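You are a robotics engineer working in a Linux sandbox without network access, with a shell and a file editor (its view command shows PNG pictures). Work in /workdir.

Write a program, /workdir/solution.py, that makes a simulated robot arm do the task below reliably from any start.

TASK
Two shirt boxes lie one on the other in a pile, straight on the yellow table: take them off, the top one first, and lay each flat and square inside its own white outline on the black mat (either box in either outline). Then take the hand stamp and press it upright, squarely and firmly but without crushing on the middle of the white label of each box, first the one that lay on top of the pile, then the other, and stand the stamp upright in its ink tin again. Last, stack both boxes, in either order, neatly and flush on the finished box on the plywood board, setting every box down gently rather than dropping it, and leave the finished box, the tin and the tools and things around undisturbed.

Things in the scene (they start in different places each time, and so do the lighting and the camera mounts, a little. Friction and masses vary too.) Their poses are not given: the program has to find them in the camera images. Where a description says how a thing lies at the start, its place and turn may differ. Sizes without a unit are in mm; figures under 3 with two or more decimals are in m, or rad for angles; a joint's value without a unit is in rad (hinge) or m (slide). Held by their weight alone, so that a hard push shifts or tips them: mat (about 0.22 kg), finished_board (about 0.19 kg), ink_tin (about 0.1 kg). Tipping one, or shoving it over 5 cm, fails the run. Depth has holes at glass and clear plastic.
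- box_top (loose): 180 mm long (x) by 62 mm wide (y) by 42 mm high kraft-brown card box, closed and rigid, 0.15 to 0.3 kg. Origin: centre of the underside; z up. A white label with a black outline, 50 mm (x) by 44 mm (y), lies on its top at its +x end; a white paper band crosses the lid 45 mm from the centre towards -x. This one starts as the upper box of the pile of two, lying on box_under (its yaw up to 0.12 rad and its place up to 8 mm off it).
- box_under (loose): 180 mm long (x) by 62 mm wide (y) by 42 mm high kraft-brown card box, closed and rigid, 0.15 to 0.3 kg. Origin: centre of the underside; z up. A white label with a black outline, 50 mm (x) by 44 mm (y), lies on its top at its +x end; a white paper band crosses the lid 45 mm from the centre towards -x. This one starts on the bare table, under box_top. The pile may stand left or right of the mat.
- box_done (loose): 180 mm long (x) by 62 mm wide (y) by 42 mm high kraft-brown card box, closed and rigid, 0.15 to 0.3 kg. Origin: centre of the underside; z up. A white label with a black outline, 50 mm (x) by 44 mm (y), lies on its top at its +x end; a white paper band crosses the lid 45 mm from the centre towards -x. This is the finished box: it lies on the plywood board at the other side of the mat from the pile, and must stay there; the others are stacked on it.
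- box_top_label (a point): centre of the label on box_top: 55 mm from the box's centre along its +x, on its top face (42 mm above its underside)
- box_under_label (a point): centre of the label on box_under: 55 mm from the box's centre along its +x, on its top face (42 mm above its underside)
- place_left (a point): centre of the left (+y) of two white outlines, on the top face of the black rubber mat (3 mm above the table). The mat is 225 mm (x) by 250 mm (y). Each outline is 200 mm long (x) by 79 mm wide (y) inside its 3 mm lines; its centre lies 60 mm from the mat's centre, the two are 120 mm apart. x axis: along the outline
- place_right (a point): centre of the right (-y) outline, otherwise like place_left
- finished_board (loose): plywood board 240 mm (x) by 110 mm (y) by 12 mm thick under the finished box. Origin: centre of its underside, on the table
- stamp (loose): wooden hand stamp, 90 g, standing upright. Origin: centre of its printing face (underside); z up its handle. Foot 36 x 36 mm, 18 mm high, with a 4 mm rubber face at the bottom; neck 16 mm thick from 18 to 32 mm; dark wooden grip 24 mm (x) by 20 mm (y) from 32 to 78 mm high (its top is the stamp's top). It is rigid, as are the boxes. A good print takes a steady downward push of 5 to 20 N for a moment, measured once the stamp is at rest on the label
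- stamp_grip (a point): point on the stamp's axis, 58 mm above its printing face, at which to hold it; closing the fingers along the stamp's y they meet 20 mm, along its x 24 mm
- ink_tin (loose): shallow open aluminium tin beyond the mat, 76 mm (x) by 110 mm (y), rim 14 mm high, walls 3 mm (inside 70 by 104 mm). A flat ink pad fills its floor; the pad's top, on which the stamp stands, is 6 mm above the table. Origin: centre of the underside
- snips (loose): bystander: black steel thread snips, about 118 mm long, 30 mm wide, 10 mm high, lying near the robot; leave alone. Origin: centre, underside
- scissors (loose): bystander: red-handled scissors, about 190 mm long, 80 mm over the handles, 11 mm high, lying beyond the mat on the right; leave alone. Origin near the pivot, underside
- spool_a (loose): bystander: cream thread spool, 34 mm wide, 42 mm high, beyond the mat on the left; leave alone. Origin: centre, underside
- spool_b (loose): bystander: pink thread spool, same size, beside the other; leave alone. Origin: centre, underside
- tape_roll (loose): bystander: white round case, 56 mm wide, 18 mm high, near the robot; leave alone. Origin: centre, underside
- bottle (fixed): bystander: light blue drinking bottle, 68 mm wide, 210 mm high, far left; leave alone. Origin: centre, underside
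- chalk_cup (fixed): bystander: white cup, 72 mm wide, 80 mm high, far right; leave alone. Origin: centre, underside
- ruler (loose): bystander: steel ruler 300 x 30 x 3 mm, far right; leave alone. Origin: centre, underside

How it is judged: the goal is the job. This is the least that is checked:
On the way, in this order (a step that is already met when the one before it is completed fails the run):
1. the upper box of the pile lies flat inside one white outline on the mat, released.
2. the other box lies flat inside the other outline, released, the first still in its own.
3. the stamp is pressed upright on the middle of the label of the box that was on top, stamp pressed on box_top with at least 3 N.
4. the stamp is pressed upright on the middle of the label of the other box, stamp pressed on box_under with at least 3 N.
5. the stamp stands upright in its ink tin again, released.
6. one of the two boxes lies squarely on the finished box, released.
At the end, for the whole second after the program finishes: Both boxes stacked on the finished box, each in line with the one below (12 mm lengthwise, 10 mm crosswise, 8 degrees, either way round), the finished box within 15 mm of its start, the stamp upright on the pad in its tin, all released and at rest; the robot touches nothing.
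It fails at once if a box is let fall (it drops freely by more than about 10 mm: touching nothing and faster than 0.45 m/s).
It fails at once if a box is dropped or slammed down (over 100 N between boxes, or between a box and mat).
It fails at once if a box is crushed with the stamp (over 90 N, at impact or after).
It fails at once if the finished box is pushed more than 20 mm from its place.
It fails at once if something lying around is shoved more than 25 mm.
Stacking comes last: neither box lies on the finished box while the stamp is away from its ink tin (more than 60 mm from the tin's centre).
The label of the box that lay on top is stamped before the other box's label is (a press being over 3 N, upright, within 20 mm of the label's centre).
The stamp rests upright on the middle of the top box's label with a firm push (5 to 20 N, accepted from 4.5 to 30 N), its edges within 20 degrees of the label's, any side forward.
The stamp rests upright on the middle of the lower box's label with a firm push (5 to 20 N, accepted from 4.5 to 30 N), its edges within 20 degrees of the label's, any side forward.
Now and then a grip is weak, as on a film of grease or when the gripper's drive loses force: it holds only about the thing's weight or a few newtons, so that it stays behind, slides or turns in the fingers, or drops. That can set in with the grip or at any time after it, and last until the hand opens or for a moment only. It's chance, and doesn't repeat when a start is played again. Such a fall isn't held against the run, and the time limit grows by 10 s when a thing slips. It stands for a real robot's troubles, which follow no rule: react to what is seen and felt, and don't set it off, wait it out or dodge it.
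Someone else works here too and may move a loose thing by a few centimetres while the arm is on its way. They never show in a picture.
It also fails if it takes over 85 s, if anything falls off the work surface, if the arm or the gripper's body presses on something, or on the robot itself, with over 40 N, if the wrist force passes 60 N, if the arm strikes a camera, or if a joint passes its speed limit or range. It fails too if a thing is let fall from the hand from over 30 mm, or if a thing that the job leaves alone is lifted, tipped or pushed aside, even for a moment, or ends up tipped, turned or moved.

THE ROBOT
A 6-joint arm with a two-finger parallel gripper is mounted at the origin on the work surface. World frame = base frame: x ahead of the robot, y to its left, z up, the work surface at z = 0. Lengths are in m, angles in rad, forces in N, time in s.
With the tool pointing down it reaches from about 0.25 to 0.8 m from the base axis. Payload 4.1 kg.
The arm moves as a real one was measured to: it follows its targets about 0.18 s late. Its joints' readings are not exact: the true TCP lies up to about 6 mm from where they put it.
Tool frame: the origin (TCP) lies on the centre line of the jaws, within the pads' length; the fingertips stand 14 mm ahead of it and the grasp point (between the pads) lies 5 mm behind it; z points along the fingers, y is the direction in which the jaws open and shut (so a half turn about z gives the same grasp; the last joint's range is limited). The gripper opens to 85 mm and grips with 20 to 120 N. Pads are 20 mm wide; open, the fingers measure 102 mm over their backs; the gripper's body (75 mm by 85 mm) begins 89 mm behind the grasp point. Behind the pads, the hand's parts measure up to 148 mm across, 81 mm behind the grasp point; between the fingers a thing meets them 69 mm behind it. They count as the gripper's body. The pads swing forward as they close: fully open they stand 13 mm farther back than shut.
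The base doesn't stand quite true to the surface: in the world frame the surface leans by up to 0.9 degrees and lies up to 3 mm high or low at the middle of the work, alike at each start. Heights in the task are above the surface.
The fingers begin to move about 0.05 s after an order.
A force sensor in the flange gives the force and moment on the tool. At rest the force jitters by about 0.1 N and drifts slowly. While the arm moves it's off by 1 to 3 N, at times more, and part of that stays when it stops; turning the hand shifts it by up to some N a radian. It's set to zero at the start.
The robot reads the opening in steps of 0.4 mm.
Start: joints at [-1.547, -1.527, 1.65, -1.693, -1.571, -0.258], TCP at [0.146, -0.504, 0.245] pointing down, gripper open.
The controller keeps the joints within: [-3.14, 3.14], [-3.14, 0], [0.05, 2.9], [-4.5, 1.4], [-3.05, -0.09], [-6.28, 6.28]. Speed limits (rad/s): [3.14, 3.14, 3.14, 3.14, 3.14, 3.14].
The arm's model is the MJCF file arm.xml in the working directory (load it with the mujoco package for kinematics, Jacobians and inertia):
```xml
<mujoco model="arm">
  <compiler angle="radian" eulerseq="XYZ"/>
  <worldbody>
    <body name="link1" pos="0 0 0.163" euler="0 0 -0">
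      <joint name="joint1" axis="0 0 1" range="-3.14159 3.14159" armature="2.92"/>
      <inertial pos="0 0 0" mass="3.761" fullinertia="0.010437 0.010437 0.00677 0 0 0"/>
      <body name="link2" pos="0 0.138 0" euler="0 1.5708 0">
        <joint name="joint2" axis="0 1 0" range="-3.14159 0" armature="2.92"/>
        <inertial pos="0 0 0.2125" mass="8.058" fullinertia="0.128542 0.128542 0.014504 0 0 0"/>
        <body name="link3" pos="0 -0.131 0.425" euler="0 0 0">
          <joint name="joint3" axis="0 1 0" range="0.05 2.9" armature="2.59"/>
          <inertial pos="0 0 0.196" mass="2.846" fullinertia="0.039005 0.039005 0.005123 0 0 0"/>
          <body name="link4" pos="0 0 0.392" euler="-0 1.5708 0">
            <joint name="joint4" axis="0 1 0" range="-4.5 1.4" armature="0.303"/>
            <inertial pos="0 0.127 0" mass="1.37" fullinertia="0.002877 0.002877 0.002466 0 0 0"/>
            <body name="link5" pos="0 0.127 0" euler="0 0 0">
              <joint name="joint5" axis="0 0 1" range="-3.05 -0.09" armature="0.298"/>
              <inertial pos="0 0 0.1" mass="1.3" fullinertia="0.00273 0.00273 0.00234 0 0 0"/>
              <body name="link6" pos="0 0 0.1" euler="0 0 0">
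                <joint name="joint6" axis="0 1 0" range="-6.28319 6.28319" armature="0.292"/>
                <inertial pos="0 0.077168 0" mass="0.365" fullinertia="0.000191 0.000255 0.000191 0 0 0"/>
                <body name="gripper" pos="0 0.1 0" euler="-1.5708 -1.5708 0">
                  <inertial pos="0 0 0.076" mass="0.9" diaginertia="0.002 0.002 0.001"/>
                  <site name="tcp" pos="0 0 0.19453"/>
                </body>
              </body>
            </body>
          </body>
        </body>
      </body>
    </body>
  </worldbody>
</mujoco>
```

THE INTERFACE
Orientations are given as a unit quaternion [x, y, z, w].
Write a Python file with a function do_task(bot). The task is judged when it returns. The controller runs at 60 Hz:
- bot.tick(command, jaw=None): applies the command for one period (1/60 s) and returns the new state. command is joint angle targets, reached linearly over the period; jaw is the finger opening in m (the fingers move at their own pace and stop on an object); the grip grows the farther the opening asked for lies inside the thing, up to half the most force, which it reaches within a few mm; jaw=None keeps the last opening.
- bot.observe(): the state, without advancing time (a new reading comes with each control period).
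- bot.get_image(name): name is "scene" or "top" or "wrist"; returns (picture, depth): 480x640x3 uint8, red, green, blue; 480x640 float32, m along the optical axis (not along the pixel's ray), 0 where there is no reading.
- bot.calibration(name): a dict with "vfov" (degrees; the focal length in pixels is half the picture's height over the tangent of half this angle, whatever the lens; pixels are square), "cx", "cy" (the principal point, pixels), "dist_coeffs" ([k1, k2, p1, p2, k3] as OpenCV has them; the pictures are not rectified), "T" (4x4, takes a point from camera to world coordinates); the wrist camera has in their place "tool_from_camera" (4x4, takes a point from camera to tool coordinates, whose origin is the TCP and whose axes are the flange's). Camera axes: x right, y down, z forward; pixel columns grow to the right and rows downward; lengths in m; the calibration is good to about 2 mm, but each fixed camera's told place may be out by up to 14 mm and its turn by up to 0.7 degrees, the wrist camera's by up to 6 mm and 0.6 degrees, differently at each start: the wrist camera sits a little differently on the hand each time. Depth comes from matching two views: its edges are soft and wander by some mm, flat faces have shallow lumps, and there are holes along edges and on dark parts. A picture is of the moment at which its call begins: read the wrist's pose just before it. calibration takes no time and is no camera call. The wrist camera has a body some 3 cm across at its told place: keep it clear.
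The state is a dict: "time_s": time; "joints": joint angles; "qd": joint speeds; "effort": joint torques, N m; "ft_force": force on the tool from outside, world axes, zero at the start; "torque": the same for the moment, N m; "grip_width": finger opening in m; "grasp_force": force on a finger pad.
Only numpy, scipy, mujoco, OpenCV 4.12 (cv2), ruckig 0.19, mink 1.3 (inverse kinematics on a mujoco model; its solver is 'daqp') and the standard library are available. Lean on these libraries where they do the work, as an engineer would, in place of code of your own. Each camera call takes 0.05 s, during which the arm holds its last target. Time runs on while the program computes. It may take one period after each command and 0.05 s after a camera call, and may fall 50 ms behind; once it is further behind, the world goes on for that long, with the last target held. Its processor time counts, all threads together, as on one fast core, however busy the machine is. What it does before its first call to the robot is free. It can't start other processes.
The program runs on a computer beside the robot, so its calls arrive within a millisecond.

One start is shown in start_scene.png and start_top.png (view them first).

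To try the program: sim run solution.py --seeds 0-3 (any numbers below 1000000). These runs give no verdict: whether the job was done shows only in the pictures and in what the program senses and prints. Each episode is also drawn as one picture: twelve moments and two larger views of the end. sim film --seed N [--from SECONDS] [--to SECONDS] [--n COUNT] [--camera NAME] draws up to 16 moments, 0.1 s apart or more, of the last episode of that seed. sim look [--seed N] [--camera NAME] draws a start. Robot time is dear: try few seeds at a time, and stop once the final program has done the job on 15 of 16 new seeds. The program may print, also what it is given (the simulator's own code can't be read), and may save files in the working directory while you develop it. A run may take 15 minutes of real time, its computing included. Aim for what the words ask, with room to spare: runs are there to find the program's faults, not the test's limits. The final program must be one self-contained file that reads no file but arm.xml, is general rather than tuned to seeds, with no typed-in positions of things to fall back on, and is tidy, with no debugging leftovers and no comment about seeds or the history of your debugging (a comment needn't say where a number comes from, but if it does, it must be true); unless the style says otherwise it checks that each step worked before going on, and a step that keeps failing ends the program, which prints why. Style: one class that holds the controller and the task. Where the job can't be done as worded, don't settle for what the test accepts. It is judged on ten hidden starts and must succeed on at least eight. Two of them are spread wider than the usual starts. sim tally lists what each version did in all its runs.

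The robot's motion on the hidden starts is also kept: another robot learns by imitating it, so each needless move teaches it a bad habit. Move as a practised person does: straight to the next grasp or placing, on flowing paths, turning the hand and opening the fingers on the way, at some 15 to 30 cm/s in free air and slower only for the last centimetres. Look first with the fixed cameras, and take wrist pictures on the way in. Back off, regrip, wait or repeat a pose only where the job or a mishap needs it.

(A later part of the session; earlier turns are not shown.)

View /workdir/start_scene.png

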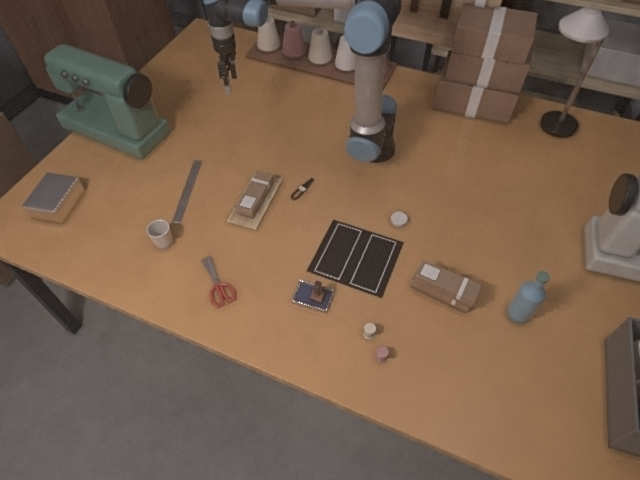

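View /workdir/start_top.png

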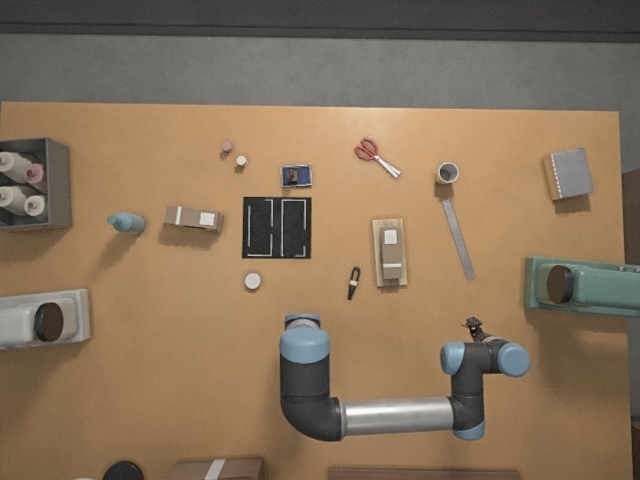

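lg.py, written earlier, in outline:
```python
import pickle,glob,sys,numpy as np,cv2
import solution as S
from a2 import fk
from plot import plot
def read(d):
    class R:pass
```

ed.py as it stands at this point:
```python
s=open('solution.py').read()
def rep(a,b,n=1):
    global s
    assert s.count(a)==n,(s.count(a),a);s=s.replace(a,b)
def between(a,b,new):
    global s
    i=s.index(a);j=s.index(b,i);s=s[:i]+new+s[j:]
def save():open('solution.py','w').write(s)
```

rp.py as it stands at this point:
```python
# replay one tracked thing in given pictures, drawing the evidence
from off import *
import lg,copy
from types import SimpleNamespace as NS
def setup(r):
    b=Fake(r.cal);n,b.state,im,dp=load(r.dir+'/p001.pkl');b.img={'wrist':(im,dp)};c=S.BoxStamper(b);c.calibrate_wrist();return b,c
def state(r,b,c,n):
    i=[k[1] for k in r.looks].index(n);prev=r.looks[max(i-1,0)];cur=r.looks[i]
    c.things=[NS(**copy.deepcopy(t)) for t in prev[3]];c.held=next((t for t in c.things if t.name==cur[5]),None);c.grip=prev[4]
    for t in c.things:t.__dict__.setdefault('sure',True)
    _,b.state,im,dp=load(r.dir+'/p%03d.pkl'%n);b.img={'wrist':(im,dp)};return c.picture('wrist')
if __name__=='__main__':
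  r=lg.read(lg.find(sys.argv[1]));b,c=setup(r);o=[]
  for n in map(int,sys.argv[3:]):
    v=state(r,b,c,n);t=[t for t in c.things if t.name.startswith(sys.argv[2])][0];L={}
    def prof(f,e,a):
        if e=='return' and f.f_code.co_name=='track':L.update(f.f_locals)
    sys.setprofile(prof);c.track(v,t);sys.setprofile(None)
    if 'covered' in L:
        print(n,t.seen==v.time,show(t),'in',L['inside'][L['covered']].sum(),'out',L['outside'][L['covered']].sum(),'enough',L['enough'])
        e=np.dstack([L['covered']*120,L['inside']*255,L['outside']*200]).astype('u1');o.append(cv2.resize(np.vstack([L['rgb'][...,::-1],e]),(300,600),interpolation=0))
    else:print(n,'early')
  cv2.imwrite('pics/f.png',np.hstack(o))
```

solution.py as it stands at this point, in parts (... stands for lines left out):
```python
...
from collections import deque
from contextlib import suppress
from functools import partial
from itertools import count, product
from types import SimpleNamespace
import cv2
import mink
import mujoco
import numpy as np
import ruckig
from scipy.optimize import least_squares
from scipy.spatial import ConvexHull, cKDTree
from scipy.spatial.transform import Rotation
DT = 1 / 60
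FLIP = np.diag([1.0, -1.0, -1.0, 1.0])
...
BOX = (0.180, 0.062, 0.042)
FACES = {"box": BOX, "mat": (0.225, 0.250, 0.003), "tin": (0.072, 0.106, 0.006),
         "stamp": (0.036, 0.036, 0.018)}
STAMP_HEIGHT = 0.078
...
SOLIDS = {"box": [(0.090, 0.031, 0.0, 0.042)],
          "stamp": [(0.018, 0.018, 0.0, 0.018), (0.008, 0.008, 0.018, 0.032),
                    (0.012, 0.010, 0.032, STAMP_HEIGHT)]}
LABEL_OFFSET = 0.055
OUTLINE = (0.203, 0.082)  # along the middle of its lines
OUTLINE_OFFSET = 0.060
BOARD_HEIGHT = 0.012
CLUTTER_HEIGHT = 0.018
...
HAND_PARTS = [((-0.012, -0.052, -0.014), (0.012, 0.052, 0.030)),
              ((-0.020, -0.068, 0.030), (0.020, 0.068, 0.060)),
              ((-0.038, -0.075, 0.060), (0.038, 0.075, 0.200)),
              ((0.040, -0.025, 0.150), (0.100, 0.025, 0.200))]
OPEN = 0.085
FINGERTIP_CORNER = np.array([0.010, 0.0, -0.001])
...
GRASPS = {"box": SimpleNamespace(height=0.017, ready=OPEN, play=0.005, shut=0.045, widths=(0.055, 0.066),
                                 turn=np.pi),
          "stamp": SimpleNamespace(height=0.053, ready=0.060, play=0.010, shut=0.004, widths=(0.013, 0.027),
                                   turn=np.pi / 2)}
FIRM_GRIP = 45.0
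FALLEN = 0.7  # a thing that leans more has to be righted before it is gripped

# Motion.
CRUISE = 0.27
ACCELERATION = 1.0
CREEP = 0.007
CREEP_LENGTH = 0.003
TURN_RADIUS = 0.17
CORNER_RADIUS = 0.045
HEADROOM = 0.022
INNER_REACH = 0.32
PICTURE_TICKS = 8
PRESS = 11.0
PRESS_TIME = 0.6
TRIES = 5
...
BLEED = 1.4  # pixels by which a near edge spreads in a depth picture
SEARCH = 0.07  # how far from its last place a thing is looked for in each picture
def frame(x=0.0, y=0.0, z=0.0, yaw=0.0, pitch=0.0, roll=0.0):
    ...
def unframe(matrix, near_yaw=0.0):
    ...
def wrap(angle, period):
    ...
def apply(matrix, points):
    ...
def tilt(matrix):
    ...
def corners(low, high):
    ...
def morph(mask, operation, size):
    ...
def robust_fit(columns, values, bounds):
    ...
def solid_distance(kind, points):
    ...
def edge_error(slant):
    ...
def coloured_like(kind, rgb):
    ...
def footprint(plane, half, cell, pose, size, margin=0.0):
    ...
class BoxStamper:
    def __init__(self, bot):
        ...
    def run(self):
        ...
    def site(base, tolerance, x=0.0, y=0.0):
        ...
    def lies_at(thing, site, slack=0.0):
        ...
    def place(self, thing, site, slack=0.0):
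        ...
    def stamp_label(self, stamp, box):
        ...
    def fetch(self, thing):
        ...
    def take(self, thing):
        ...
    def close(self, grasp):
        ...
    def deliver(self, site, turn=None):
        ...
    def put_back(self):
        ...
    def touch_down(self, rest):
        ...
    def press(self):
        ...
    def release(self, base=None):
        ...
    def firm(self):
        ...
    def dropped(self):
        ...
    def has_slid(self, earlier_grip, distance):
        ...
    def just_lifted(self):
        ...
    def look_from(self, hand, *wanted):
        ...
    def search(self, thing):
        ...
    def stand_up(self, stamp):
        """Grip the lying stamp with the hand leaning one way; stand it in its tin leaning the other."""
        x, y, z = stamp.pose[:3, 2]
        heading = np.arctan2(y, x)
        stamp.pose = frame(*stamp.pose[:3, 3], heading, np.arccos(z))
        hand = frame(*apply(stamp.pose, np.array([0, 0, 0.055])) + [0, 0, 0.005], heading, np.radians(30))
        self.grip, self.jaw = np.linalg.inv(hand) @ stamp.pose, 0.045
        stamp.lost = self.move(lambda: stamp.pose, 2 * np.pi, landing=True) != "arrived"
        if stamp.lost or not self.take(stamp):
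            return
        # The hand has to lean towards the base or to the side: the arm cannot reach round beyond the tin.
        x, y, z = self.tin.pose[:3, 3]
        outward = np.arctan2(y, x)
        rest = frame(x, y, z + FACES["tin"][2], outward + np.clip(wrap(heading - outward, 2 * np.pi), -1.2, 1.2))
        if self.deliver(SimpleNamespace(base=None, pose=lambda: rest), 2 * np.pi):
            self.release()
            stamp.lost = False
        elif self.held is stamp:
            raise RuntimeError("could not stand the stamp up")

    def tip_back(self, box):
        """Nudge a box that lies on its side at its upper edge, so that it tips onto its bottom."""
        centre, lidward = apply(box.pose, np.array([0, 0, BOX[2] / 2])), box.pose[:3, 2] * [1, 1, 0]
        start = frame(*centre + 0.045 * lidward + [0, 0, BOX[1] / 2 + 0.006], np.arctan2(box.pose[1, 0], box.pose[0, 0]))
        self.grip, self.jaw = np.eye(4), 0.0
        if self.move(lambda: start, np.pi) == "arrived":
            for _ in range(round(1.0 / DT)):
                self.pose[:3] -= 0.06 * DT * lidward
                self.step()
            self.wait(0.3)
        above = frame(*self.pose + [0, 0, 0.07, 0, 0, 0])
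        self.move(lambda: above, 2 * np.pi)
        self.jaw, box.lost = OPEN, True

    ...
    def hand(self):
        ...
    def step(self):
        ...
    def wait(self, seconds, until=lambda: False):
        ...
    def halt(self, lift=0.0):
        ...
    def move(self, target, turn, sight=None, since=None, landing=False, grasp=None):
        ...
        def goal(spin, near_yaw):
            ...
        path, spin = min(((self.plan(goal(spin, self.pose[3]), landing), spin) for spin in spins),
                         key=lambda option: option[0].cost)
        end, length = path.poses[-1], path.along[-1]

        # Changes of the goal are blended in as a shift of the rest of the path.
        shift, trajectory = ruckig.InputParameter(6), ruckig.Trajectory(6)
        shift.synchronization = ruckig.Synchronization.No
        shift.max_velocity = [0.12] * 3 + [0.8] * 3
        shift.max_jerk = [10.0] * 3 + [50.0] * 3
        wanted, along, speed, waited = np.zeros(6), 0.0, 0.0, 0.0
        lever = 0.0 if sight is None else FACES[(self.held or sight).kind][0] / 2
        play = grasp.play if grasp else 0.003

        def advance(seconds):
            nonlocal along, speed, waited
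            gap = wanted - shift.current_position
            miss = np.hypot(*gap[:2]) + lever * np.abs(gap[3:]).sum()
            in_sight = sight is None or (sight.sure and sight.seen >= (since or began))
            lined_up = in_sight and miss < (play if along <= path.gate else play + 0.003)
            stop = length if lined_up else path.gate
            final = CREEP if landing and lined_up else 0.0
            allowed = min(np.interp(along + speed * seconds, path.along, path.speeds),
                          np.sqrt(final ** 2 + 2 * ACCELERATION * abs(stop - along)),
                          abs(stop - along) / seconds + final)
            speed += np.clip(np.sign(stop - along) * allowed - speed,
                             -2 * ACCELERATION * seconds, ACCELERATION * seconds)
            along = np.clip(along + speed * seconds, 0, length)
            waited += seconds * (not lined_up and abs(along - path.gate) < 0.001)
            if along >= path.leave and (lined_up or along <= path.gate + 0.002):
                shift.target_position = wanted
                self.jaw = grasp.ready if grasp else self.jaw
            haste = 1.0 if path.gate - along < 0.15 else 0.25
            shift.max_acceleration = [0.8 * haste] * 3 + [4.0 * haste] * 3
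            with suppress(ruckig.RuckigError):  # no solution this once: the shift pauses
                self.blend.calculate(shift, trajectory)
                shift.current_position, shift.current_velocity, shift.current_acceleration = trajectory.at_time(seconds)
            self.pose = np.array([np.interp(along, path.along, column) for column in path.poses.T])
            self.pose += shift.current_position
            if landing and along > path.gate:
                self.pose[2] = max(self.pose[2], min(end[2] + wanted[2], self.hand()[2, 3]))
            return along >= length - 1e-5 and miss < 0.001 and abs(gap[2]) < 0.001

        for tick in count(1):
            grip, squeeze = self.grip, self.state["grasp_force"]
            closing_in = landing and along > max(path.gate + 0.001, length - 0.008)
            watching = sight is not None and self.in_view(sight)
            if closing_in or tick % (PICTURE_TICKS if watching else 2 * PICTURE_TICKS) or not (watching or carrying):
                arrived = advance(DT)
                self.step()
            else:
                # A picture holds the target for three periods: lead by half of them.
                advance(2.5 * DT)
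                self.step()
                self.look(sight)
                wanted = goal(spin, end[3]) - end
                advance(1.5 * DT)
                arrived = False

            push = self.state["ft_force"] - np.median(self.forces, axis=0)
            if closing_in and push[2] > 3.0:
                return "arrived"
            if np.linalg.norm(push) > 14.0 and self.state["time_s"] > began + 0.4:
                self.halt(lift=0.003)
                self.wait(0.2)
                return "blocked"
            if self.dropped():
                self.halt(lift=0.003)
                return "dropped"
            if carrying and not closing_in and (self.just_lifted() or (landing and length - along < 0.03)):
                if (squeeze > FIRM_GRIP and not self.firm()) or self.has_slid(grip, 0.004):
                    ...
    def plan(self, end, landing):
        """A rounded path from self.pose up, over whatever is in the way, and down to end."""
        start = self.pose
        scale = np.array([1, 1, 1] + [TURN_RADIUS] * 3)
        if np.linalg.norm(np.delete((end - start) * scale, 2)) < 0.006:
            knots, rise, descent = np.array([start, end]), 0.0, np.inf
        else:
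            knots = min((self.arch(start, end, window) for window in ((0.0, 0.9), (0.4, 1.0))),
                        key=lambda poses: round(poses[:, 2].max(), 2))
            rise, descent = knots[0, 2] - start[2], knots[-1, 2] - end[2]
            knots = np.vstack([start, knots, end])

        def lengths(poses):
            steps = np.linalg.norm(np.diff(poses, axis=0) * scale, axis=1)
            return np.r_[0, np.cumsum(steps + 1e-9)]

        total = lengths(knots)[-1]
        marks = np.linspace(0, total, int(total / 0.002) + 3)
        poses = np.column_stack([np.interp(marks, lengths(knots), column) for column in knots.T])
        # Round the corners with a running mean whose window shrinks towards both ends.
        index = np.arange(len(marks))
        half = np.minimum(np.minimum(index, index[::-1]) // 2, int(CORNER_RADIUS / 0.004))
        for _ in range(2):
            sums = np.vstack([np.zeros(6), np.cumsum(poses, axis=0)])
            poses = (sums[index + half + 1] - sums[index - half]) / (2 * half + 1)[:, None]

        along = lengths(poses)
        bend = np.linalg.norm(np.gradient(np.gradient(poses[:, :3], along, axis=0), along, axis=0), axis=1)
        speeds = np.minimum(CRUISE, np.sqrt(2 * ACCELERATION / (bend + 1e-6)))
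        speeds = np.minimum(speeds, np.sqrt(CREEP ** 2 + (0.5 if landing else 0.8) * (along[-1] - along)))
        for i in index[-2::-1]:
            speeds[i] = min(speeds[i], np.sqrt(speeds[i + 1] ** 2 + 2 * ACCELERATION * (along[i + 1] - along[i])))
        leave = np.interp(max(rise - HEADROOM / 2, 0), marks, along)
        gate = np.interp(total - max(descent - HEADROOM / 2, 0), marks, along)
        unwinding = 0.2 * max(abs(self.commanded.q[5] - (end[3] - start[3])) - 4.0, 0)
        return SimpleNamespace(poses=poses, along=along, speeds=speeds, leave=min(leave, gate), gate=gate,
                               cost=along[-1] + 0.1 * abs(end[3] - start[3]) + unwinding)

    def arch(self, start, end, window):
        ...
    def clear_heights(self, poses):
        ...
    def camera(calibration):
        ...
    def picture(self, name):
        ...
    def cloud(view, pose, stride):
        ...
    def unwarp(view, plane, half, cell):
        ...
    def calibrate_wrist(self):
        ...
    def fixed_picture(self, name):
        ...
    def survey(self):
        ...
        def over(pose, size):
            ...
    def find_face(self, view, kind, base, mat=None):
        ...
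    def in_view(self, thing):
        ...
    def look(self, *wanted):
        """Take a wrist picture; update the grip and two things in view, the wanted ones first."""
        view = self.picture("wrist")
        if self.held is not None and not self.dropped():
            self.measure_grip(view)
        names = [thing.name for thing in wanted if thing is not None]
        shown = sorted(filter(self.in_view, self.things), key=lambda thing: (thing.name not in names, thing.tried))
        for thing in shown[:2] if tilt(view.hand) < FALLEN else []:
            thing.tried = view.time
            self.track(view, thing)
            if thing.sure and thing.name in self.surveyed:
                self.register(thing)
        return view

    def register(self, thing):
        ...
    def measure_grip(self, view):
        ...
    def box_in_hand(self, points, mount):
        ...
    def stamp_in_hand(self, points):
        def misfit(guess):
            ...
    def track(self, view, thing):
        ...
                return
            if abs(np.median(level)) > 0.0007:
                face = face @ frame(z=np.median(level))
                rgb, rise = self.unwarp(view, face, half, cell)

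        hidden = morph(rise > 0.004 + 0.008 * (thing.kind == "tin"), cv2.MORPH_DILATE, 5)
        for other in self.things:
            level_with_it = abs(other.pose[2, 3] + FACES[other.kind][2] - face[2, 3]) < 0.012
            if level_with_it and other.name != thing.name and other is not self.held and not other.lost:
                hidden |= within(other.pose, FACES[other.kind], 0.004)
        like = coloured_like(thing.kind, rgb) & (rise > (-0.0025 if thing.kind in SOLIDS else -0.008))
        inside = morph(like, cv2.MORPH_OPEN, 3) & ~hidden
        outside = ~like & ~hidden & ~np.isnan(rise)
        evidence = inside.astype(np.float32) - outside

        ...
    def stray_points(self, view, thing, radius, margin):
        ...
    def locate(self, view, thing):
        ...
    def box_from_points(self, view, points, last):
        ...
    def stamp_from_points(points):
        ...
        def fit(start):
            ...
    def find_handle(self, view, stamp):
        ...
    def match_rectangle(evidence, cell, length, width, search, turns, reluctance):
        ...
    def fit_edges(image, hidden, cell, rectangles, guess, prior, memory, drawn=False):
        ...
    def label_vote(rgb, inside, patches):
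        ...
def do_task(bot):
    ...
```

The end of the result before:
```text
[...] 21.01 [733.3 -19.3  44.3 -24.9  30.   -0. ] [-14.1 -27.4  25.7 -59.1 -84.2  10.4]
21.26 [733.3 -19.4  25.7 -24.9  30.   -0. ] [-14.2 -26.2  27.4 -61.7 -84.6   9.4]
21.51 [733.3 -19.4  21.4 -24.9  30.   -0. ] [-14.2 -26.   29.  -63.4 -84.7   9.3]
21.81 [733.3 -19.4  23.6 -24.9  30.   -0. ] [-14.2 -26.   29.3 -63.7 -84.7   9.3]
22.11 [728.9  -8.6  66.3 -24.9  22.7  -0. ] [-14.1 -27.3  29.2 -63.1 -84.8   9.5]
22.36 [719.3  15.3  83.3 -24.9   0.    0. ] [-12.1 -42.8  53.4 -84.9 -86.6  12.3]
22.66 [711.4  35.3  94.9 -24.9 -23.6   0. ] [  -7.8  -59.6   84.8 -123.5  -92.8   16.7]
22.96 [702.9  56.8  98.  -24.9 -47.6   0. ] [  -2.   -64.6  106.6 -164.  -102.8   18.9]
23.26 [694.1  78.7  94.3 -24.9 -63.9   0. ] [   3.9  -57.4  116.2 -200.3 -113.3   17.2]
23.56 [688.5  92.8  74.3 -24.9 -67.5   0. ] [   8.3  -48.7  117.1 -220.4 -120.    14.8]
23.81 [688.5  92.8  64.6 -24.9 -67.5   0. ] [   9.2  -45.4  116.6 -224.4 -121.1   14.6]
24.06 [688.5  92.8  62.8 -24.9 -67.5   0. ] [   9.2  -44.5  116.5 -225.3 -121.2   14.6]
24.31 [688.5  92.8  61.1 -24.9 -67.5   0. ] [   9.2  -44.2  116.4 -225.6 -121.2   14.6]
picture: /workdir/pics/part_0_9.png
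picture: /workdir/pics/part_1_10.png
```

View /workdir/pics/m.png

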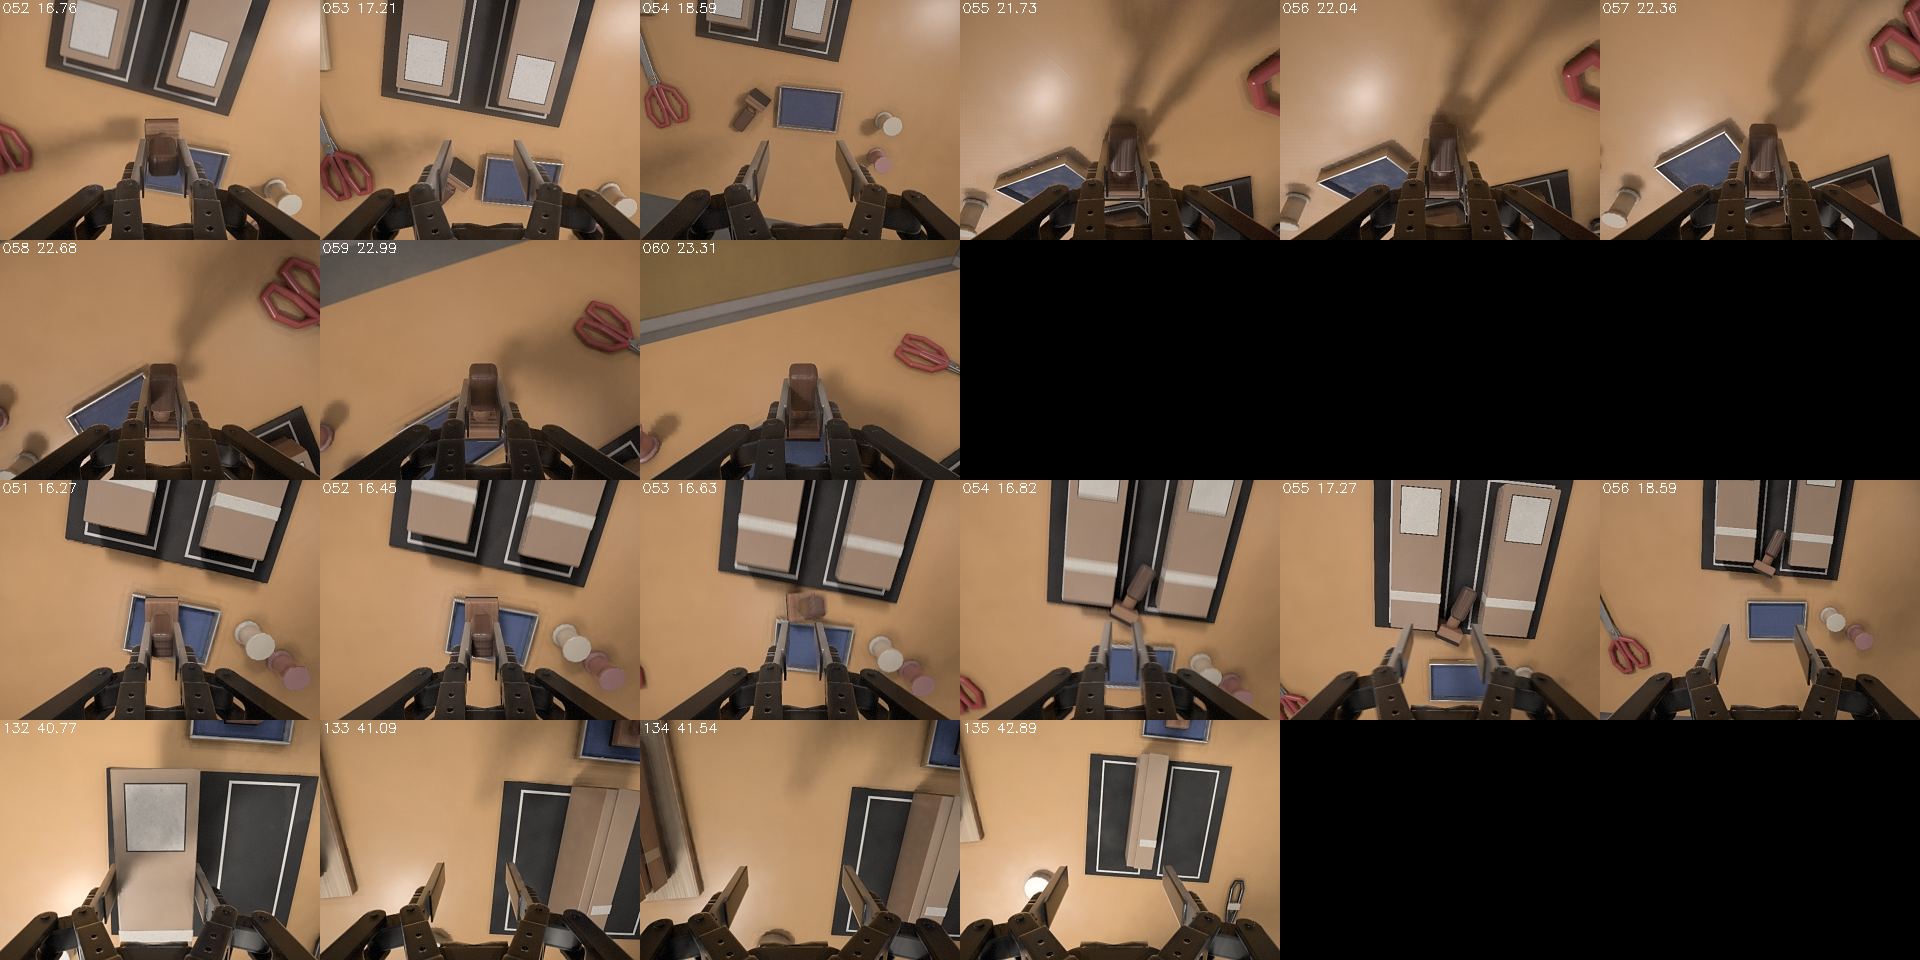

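```bash
cd /workdir; python - <<'E'
import lg,numpy as np
r=lg.read(lg.find('22441'));i=abs(r.qd).max(1).argmax()
for j in range(i-24,i+20,4):print(r.t[j].round(2),(r.c[j]*[1e3,1e3,1e3,57.3,57.3,57.3]),np.degrees(r.q[j]),r.qd[j])
E
python - <<'E'
from ed import *
between("        self.grip, self.jaw = np.linalg.inv(hand) @ stamp.pose, 0.045","        if self.deliver(Simple",'''        self.grip, self.jaw = np.linalg.inv(hand) @ stamp.pose, 0.042
        fingers = apply(hand, corners((-0.010, -0.030, -0.014), (0.010, 0.030, 0.020)))
        for box in self.things:
            if box.kind == "box" and solid_distance("box", apply(np.linalg.inv(box.pose), fingers)).min() < 0.002:
                raise RuntimeError(f"the fallen stamp lies too close to the {box.name} to be gripped")
        stamp.lost = self.move(lambda: stamp.pose, 2 * np.pi, landing=True) != "arrived"
        if stamp.lost or not self.take(stamp):
            return
        # Leaning to the side keeps the tin in reach and the forearm off the boxes.
        x, y, z = self.tin.pose[:3, 3]
        outward = np.arctan2(y, x)
        rest = frame(x, y, z + FACES["tin"][2], outward + np.copysign(np.pi / 2, np.sin(heading - outward)))
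''')
between("        start = frame(*centre + 0.045","        above = frame",'''        pivot, arm = centre - BOX[2] / 2 * lidward - [0, 0, BOX[1] / 2], (BOX[2], BOX[1] - 0.008)
        # The back of the shut fingertips comes up to the box and follows its arc past the balance.
        arc = [(arm[0] + gap, arm[1]) for gap in np.arange(0.015, 0, -0.001)]
        arc += [frame(yaw=turn)[:2, :2] @ arm for turn in np.arange(0, 0.8, 0.015)]
        way = [pivot + (out + 0.008) * lidward + [0, 0, up + 0.014] for out, up in arc]
        start = frame(*way[0], np.arctan2(box.pose[1, 0], box.pose[0, 0]))
        self.grip, self.jaw = np.eye(4), 0.0
        if self.move(lambda: start, np.pi) == "arrived":
            free = self.state["ft_force"]
            for point in way:
                if np.linalg.norm(self.state["ft_force"] - free) > 15.0:
                    break
                self.pose[:3] = point
                self.step()
            self.wait(0.2)
''')
rep('''            speed += np.clip(''','''            if self.joint_step * DT > 0:
                allowed = min(allowed, JOINT_SPEED * stride / self.joint_step)
            speed += np.clip('''.replace("if self.joint_step * DT > 0:","if stride > 0.001:"))
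rep("nonlocal along, speed, waited","nonlocal along, speed, waited")
save()
E
grep -n "stride" solution.py | head
```

```text
21.61 [620.4 -56.4  85.1  -5.4 -64.2   0. ] [ -27.1  -51.9  138.5 -239.1  -70.5   -9.8] [ 0.  -0.2  0.   0.2 -0.   0. ]
21.68 [620.4 -56.4 101.2  -5.4 -63.9   0. ] [ -27.1  -53.   138.6 -238.1  -70.5   -9.8] [-0.  -0.4  0.   0.4 -0.  -0. ]
21.79 [621.5 -56.5 122.4  -5.4 -58.5   0. ] [ -27.   -57.4  138.9 -233.3  -70.7  -10. ] [ 0.  -1.   0.   1.2 -0.1 -0.1]
21.86 [622.5 -56.6 125.4  -5.4 -52.5   0. ] [ -26.8  -61.2  138.8 -227.9  -71.2  -10.3] [ 0.1 -1.1 -0.1  1.9 -0.2 -0.1]
21.98 [624.  -56.7 126.2  -5.4 -41.9   0. ] [ -25.7  -69.5  136.4 -210.7  -73.4  -11.6] [ 0.2 -1.2 -0.6  3.  -0.4 -0.2]
22.04 [624.7 -56.8 126.2  -5.4 -35.8   0. ] [ -24.8  -73.5  134.  -199.7  -75.1  -12.4] [ 0.2 -0.9 -0.7  3.  -0.5 -0.2]
22.16 [626.  -56.9 125.7  -5.4 -25.2   0. ] [ -23.1  -77.9  127.6 -179.1  -78.5  -13.3] [ 0.3 -0.4 -1.2  3.1 -0.5 -0.1]
22.22 [626.8 -57.  125.1  -5.4 -19.2   0. ] [ -22.2  -79.   123.3 -168.2  -80.4  -13.6] [ 0.2 -0.1 -1.2  2.8 -0.5 -0. ]
22.34 [628.3 -57.  123.1  -5.4  -8.9   0. ] [ -20.5  -78.3  114.3 -149.6  -83.7  -13.6] [ 0.2  0.3 -1.5  2.7 -0.5  0. ]
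22.41 [628.5 -56.9 118.2  -5.8  -3.9   0. ] [ -19.7  -76.9  108.9 -140.1  -85.4  -13.4] [ 0.2  0.5 -1.4  2.4 -0.4  0.1]
22.52 [629.6 -56.9  99.2  -6.5  -0.3   0. ] [ -18.5  -73.1  100.  -125.8  -87.8  -12.4] [ 0.1  0.6 -1.1  1.7 -0.3  0.2]
515:            if stride > 0.001:
516:                allowed = min(allowed, JOINT_SPEED * stride / self.joint_step)
684:    def cloud(view, pose, stride):
685:        """Every stride-th pixel as a point, for a camera at pose; NaN without a reading."""
686:        depth = view.depth[::stride, ::stride]
688:        x = (np.arange(0, 640, stride) - view.matrix[0, 2]) / view.matrix[0, 0]
689:        y = (np.arange(0, 480, stride) - view.matrix[1, 2]) / view.matrix[1, 1]
```

```bash
cd /workdir; python - <<'E'
from ed import *
rep('''            if stride > 0.001:
                allowed = min(allowed, JOINT_SPEED * stride / self.joint_step)
''','')
rep("TURN_RADIUS = 0.17\n","POSE_SCALE = np.array([1, 1, 1, 0.17, 0.4, 0.4])  # path length per m of travel and per rad of turning\n")
rep("        scale = np.array([1, 1, 1] + [TURN_RADIUS] * 3)\n","")
rep("* scale","* POSE_SCALE",2)
rep("shift.max_velocity = [0.12] * 3 + [0.8] * 3","shift.max_velocity = [0.12, 0.12, 0.12, 0.8, 0.4, 0.4]")
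save()
E
cat > plans.txt <<'E'
[[dict(who='stamp',d=d),dict(who='lower box',d=e,after=28)] for d,e in((.05,.1),(.065,.1))]
E
rm -rf data/claim_*; python mkdev.py insp.py fault.py; sim run dev.py --seeds 9-10
```

```text
seed 9: ran (56.61 s, 0.46 s of it while the program computed)
  peaks (forces smoothed over 0.04 s; joint_speed as a share of its limit): {'wrist_N': 22.65, 'joint_speed': 0.5}; upsets: ['mat was moved 22 mm at 5.9 s']
  printed:
    LOG data/run_1799220109_10742
    PLAN [{'who': 'stamp', 'd': 0.065}, {'who': 'lower box', 'd': 0.1, 'after': 28}]
    5.98 JUMP 21 mm mat[491.5 -8.1 0.8 1.2d t0.0] pic 16
    8.10 touch True upper box [-0.2  0.1 -0.7] 0.0 w 59.6
    13.72 touch True lower box [-0.1  0.   0.5] 0.0 w 59.6
    15.35 JUMP 6 mm ink tin[696.4 89.1 1.8 6.2d t0.0] pic 47
    16.70 INJECT
    the stamp fell out of the hand
    the stamp has fallen over
    22.14 JUMP 16 mm ink tin[684.7 103.4 2.4 5.9d t0.0] pic 56
    22.77 JUMP 10 mm ink tin[691.2 95.5 1.7 5.3d t0.0] pic 58
    25.84 touch True stamp [-0.2  0.1  1.5] 0.0 w 20.4
    31.49 touch True stamp [ 0.1 -0.1 -0.3] 0.0 w 21.9
    32.34 press True 10.8 N
    34.29 touch True stamp [ 0.  -0.  -0.1] 0.0 w 21.9
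    35.17 press True 10.9 N
    37.29 touch True stamp [ 0.  -0.1  0.2] 0.0 w 21.9
    42.48 touch True upper box [-0.   0.  -0.3] -0.0 w 59.6
    46.01 INJECT
    46.33 SLID [  2.9 -78.2] 0.0 pic 142
    the lower box fell out of the hand
    50.49 touch True lower box [-0.  0. -0.] -0.0 w 59.6
    51.61 DONE
    INSPECT across [[-0.2, -0.8], [-0.5, -0.0]]
    INSPECT along [[-0.4], [-1.7]]
    upper box[482.0 -267.3 53.8 7.1d t0.0] lower box[481.8 -267.5 95.6 7.2d t0.0] finished box[483.3 -266.8 12.0 7.2d t0.0] mat[497.5 -5.8 -0.3 1.3d t0.0] ink tin[694.5 90.8 1.2 5.1d t0.0] stamp[694.4 90.3 8.3 5.5d t0.0]
seed 10: ran (43.03 s, 0.73 s of it while the program computed)
  peaks (forces smoothed over 0.04 s; joint_speed as a share of its limit): {'wrist_N': 17.92, 'joint_speed': 0.34}
  printed:
    LOG data/run_1799220109_10743
    PLAN [{'who': 'stamp', 'd': 0.05}, {'who': 'lower box', 'd': 0.1, 'after': 28}]
    3.73 SLID [-0.3 -6.7] 0.0 pic 15
    carrying the upper box: the grip gives
    7.28 touch True upper box [-0.1  0.   0.9] 0.0 w 59.6
    12.49 touch True lower box [-0.1  0.  -0.7] 0.0 w 59.6
    15.41 INJECT
    15.71 SLID [ -3.9 -40.4] 0.0 pic 61
    the stamp fell out of the hand
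    the stamp has fallen over
    19.84 JUMP 14 mm ink tin[626.6 -53.1 2.4 -6.7d t0.0] pic 65
    23.27 touch False stamp [ 0.7  0.3 13.7] 0.2 w 17.0
    carrying the stamp: not set down
    23.59 SLID [2.8 2.5] 1.1 pic 77
    29.48 touch False stamp [-0.1 -0.1 -4.1] -0.0 w 15.5
    carrying the stamp: not set down
    35.73 touch True stamp [-0.2 -0.1 -3.9] -0.0 w 15.5
    reaching for the stamp: not in sight
    41.73 stopped: the stamp is not to be found
    upper box[464.6 39.5 4.0 -3.3d t0.0] lower box[456.3 -80.0 3.5 -3.5d t0.0] finished box[537.5 365.1 12.0 4.6d t0.0] mat[460.1 -20.2 0.9 -3.6d t0.0] ink tin[626.6 -53.1 2.4 -6.7d t0.0] stamp[631.0 -27.8 4.5 -94.9d t0.0]
seed 9 drawn, picture: /workdir/pics/film_34_9.png
seed 10 drawn, picture: /workdir/pics/film_34_10.png
2 run
```

```bash
cd /workdir; python lg.py 10743 pics 15.3 42; python lg.py 10743 looks 19 42 | cut -c1-150
```

View /workdir/pics/m.png

```text
65 19.79 mat[458.7 -21.2 2.7 -3.5 c11] ink t[626.6 -53.1 2.4 -6.7 c31] [-45.1 -30.6  64. ]
66 20.11 [-45.  -30.8  64.1]
67 20.43 mat[458.8 -20.9 2.3 -3.5 c7] [-45.  -31.   64.1]
68 20.74 [-45.  -31.   64.1]
69 21.06 lower[454.7 -80.6 3.8 -3.7 c10] mat[458.9 -21.0 0.4 -3.3 c2] [-45.2 -30.8  64.4]
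70 21.38 [-45.2 -30.8  64.2]
71 21.69 lower[455.2 -80.7 2.9 -3.8 c5] mat[459.7 -21.2 -0.5 -3.5 c1] [-45.2 -30.8  64.2]
72 22.01 [-45.3 -30.6  64.4]
73 22.32 [-45.1 -30.8  64.1]
74 22.64 [-45.3 -30.7  64.2]
75 22.96 [-45.3 -30.6  64.2]
76 23.23 [-44.8 -31.7  63. ]
77 23.54 [-41.4 -33.1  64.1]
78 23.86 [-41.8 -33.2  64.1]
79 24.18 [-42.  -33.3  64.2]
80 24.49 lower[456.1 -81.8 3.0 -3.0 c6] mat[460.8 -22.2 0.2 -3.4 c6] [-41.9 -33.3  64.2]
81 24.81 upper[464.0 38.9 4.1 -3.7 c7] [-41.9 -33.3  64.2]
82 25.12 lower[456.2 -81.5 3.7 -2.8 c3] mat[460.5 -20.8 0.7 -3.5 c15] [-41.8 -33.2  64.2]
83 25.44 upper[464.5 39.7 4.6 -3.5 c4] [-41.8 -33.3  64.1]
84 25.73 lower[456.4 -81.2 4.1 -2.4 c2] mat[460.7 -20.1 1.1 -3.5 c19] [-41.7 -33.3  64.2]
85 26.04 upper[464.5 39.8 4.6 -3.4 c3] [-41.7 -33.3  64.2]
86 26.36 lower[456.0 -80.3 3.5 -3.2 c2] mat[461.1 -20.8 0.6 -3.4 c16] [-41.8 -33.4  64. ]
87 26.68 upper[464.5 39.7 4.0 -3.9 c1] [-41.9 -33.3  64.2]
88 26.99 lower[456.5 -81.8 3.0 -3.0 c4] mat[461.3 -21.9 0.2 -3.3 c11] [-41.8 -33.3  64.1]
89 27.31 [-41.9 -33.3  64.1]
90 27.62 [-41.9 -33.2  64.2]
91 27.94 [-41.9 -33.2  64.2]
92 29.43 [-42.1 -33.2  64.4]
93 29.74 [-41.9 -33.3  64.2]
94 30.06 [-41.8 -33.2  64.2]
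95 30.38 [-41.9 -33.3  64.2]
96 30.69 upper[464.4 38.9 3.8 -4.0 c1] [-42.  -33.3  64.2]
97 31.01 lower[456.8 -81.5 3.2 -3.2 c4] mat[460.8 -21.4 0.4 -3.5 c11] [-41.8 -33.4  64. ]
98 31.32 upper[465.1 39.6 4.3 -3.8 c2] [-41.8 -33.4  64.1]
99 31.64 lower[456.5 -81.1 3.9 -2.8 c2] mat[460.4 -20.5 1.0 -3.5 c20] [-41.8 -33.3  64.2]
100 31.98 upper[464.5 40.0 4.7 -3.7 c2] [-41.7 -33.4  64.1]
101 32.29 lower[456.2 -80.5 4.0 -2.8 c1] mat[460.8 -19.9 1.0 -3.5 c20] [-41.7 -33.4  64.1]
102 32.61 upper[464.7 39.7 4.2 -3.6 c2] [-41.8 -33.4  64.1]
103 32.92 lower[456.5 -81.1 3.2 -3.0 c3] mat[461.1 -21.1 0.3 -3.4 c15] [-41.8 -33.4  64. ]
104 33.24 [-41.9 -33.2  64.3]
105 33.56 [-41.9 -33.3  64.1]
106 33.88 [-41.9 -33.2  64.2]
107 34.19 [-41.9 -33.3  64.2]
108 35.67 [-42.  -33.1  64.3]
109 35.86 
110 36.04 
111 36.23 
112 36.41 
113 36.59 
114 36.77 
115 36.96 
116 37.14 lower[456.6 -82.2 2.8 -2.9 c17] 
117 37.33 mat[461.1 -22.0 0.1 -3.3 c14] 
118 37.51 upper[464.5 38.8 3.2 -2.9 c3] 
119 37.69 
120 37.88 lower[456.6 -81.4 3.3 -3.2 c14] 
121 38.06 mat[460.4 -21.1 0.6 -3.4 c14] 
122 38.24 upper[464.7 39.5 4.0 -3.4 c1] 
123 38.42 
124 38.61 lower[456.6 -80.7 3.7 -3.4 c10] 
125 38.79 mat[460.8 -20.6 0.7 -3.5 c13] 
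126 38.98 upper[464.6 39.5 4.0 -3.3 c0] 
128 40.69 lower[456.3 -80.0 3.5 -3.5 c23] 
130 41.52 mat[460.1 -20.2 0.9 -3.6 c47]
```

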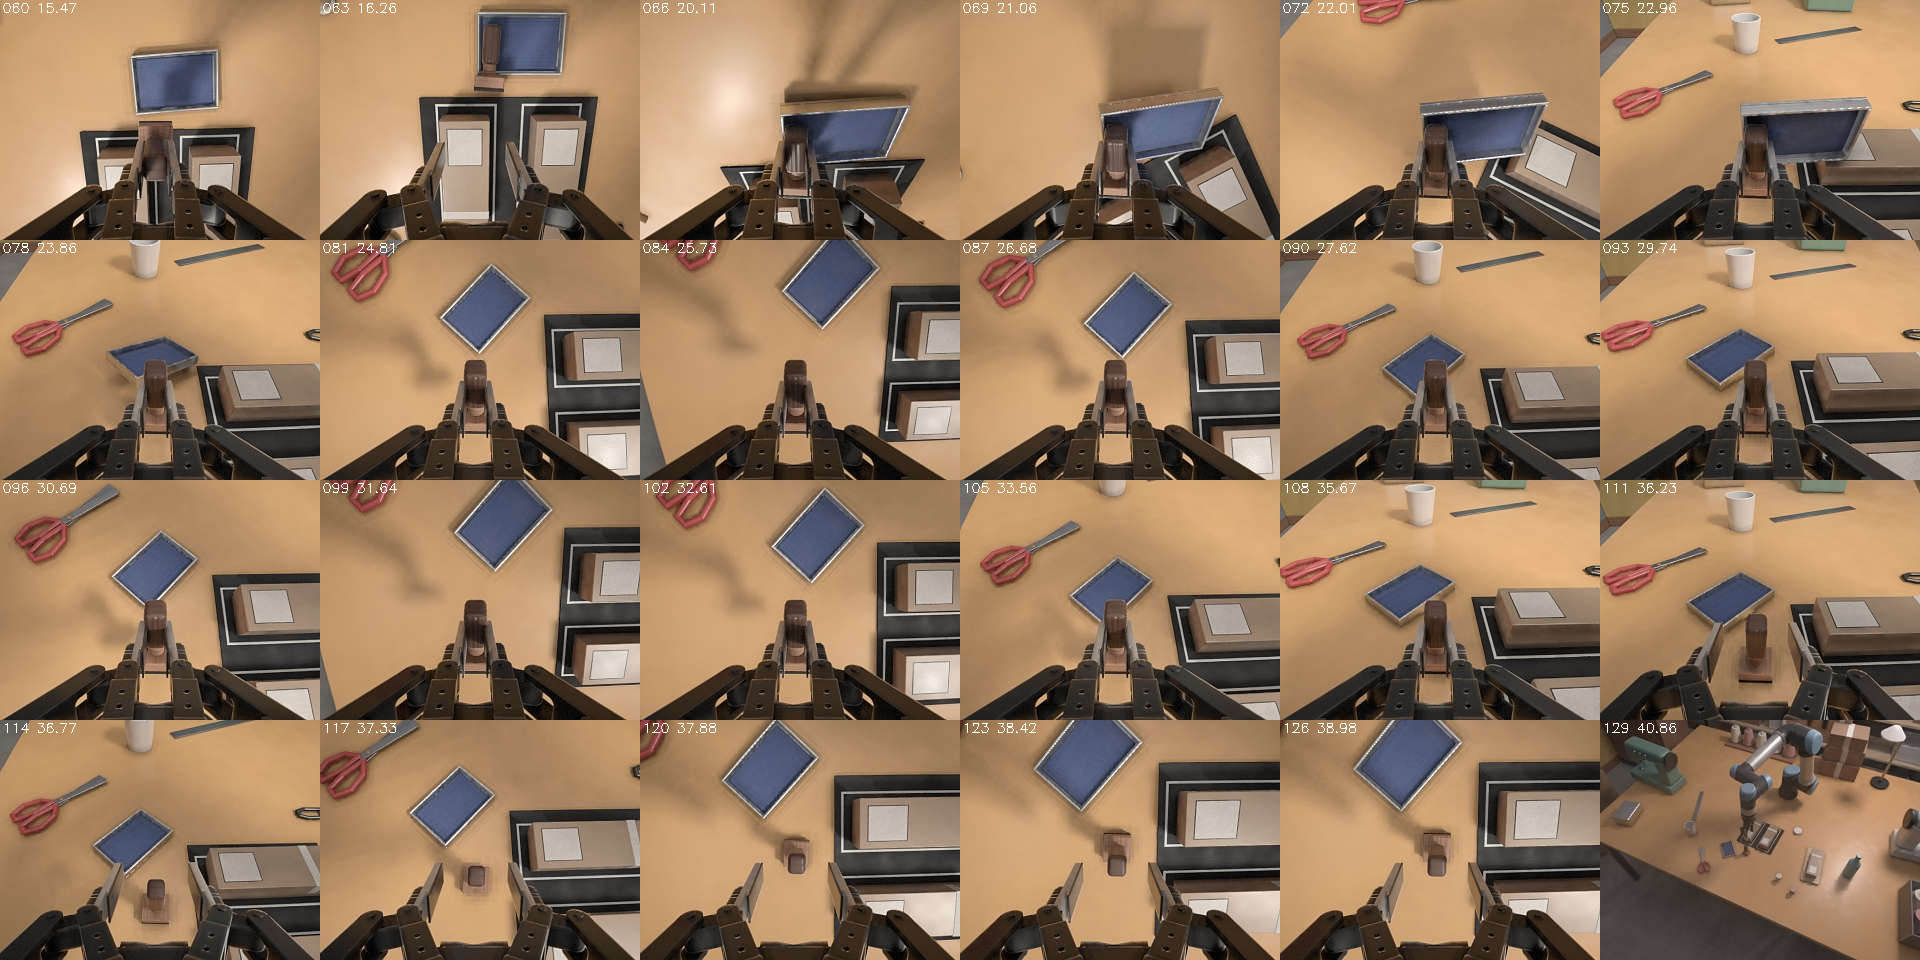

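```bash
cd /workdir; python - <<'E'
from ed import *
rep('''        hand = frame(*apply(stamp.pose, np.array([0, 0, 0.055])) + [0, 0, 0.005], heading, np.radians(30))
''','''        hand = frame(*apply(stamp.pose, np.array([0, 0, 0.055])) + [0, 0, 0.005], heading, np.radians(30))
        if np.all(np.abs(np.linalg.inv(self.tin.pose) @ hand)[:2, 3] < np.array(FACES["tin"][:2]) / 2 + 0.03):
            hand[2, 3] = max(hand[2, 3], self.tin.pose[2, 3] + 0.031)  # fingertips clear of the rim
''')
rep('''            level_with_it = abs(other.pose[2, 3] + FACES[other.kind][2] - face[2, 3]) < 0.012
            if level_with_it and other.name''','''            alike = ((other.kind in SOLIDS) == (thing.kind in SOLIDS)
                     and abs(other.pose[2, 3] + FACES[other.kind][2] - face[2, 3]) < 0.012)
            if alike and other.name''')
rep('''        for thing in shown[:2] if tilt(view.hand) < FALLEN else []:
''','''        for thing in shown[:2]:
            if tilt(view.hand) > (FALLEN if thing.name in names else 0.25):
                continue
''')
rep('''            if carrying and not closing_in and (self.just_lifted() or (landing and length - along < 0.03)):
                if (squeeze > FIRM_GRIP and not self.firm()) or''','''            if carrying and (self.just_lifted() or (landing and length - along < 0.03)):
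                if was_firm != self.firm() or''')
rep('grip, squeeze = self.grip, self.state["grasp_force"]','grip, was_firm = self.grip, self.firm()')
save()
E
cat > col.py <<'E'
from rp import *
for k in sys.argv[1:]:
    r=lg.read(lg.find(k));b,c=setup(r);M=[];T=[];P=[]
    for l in r.looks[::3]:
        for i,L in((3,M),(4,P)):
            t=l[3][i]
            if t['seen']!=l[2]:continue
            v=state(r,b,c,l[1]);sz=S.FACES[t['kind']];f=t['pose']@S.frame(z=sz[2]);rgb,rise=c.unwarp(v,f,90,.002);ok=abs(rise)<.008;ok&=~S.morph(rise>.01,cv2.MORPH_DILATE,5)
            g=cv2.medianBlur(rgb,5).astype(int);a=g[ok&S.footprint(f,90,.002,f,sz,-.006)]
            if len(a)>200:L.append([np.percentile(a[:,0]-a[:,2],90),np.percentile(a[:,0],85)])
            a=g[ok&S.footprint(f,90,.002,f,sz,.012)&~S.footprint(f,90,.002,f,sz,.005)]
            if len(a)>100 and i==3:a=a[a[:,0]<140];T.append(np.percentile(a[:,0]-a[:,2],20) if len(a)>30 else 99)
    print(k,'mat',np.max(M,0),'pad',np.max(P,0),'table min',min(T))
E
python col.py 14004 20586 20588 17657 17660 17663 17661 11205 11208 11209 10743
```

```text
Traceback (most recent call last):
  File "/workdir/col.py", line 13, in <module>
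    print(k,'mat',np.max(M,0),'pad',np.max(P,0),'table min',min(T))
                                    ~~~~~~^^^^^
ValueError: zero-size array to reduction operation maximum which has no identity
```

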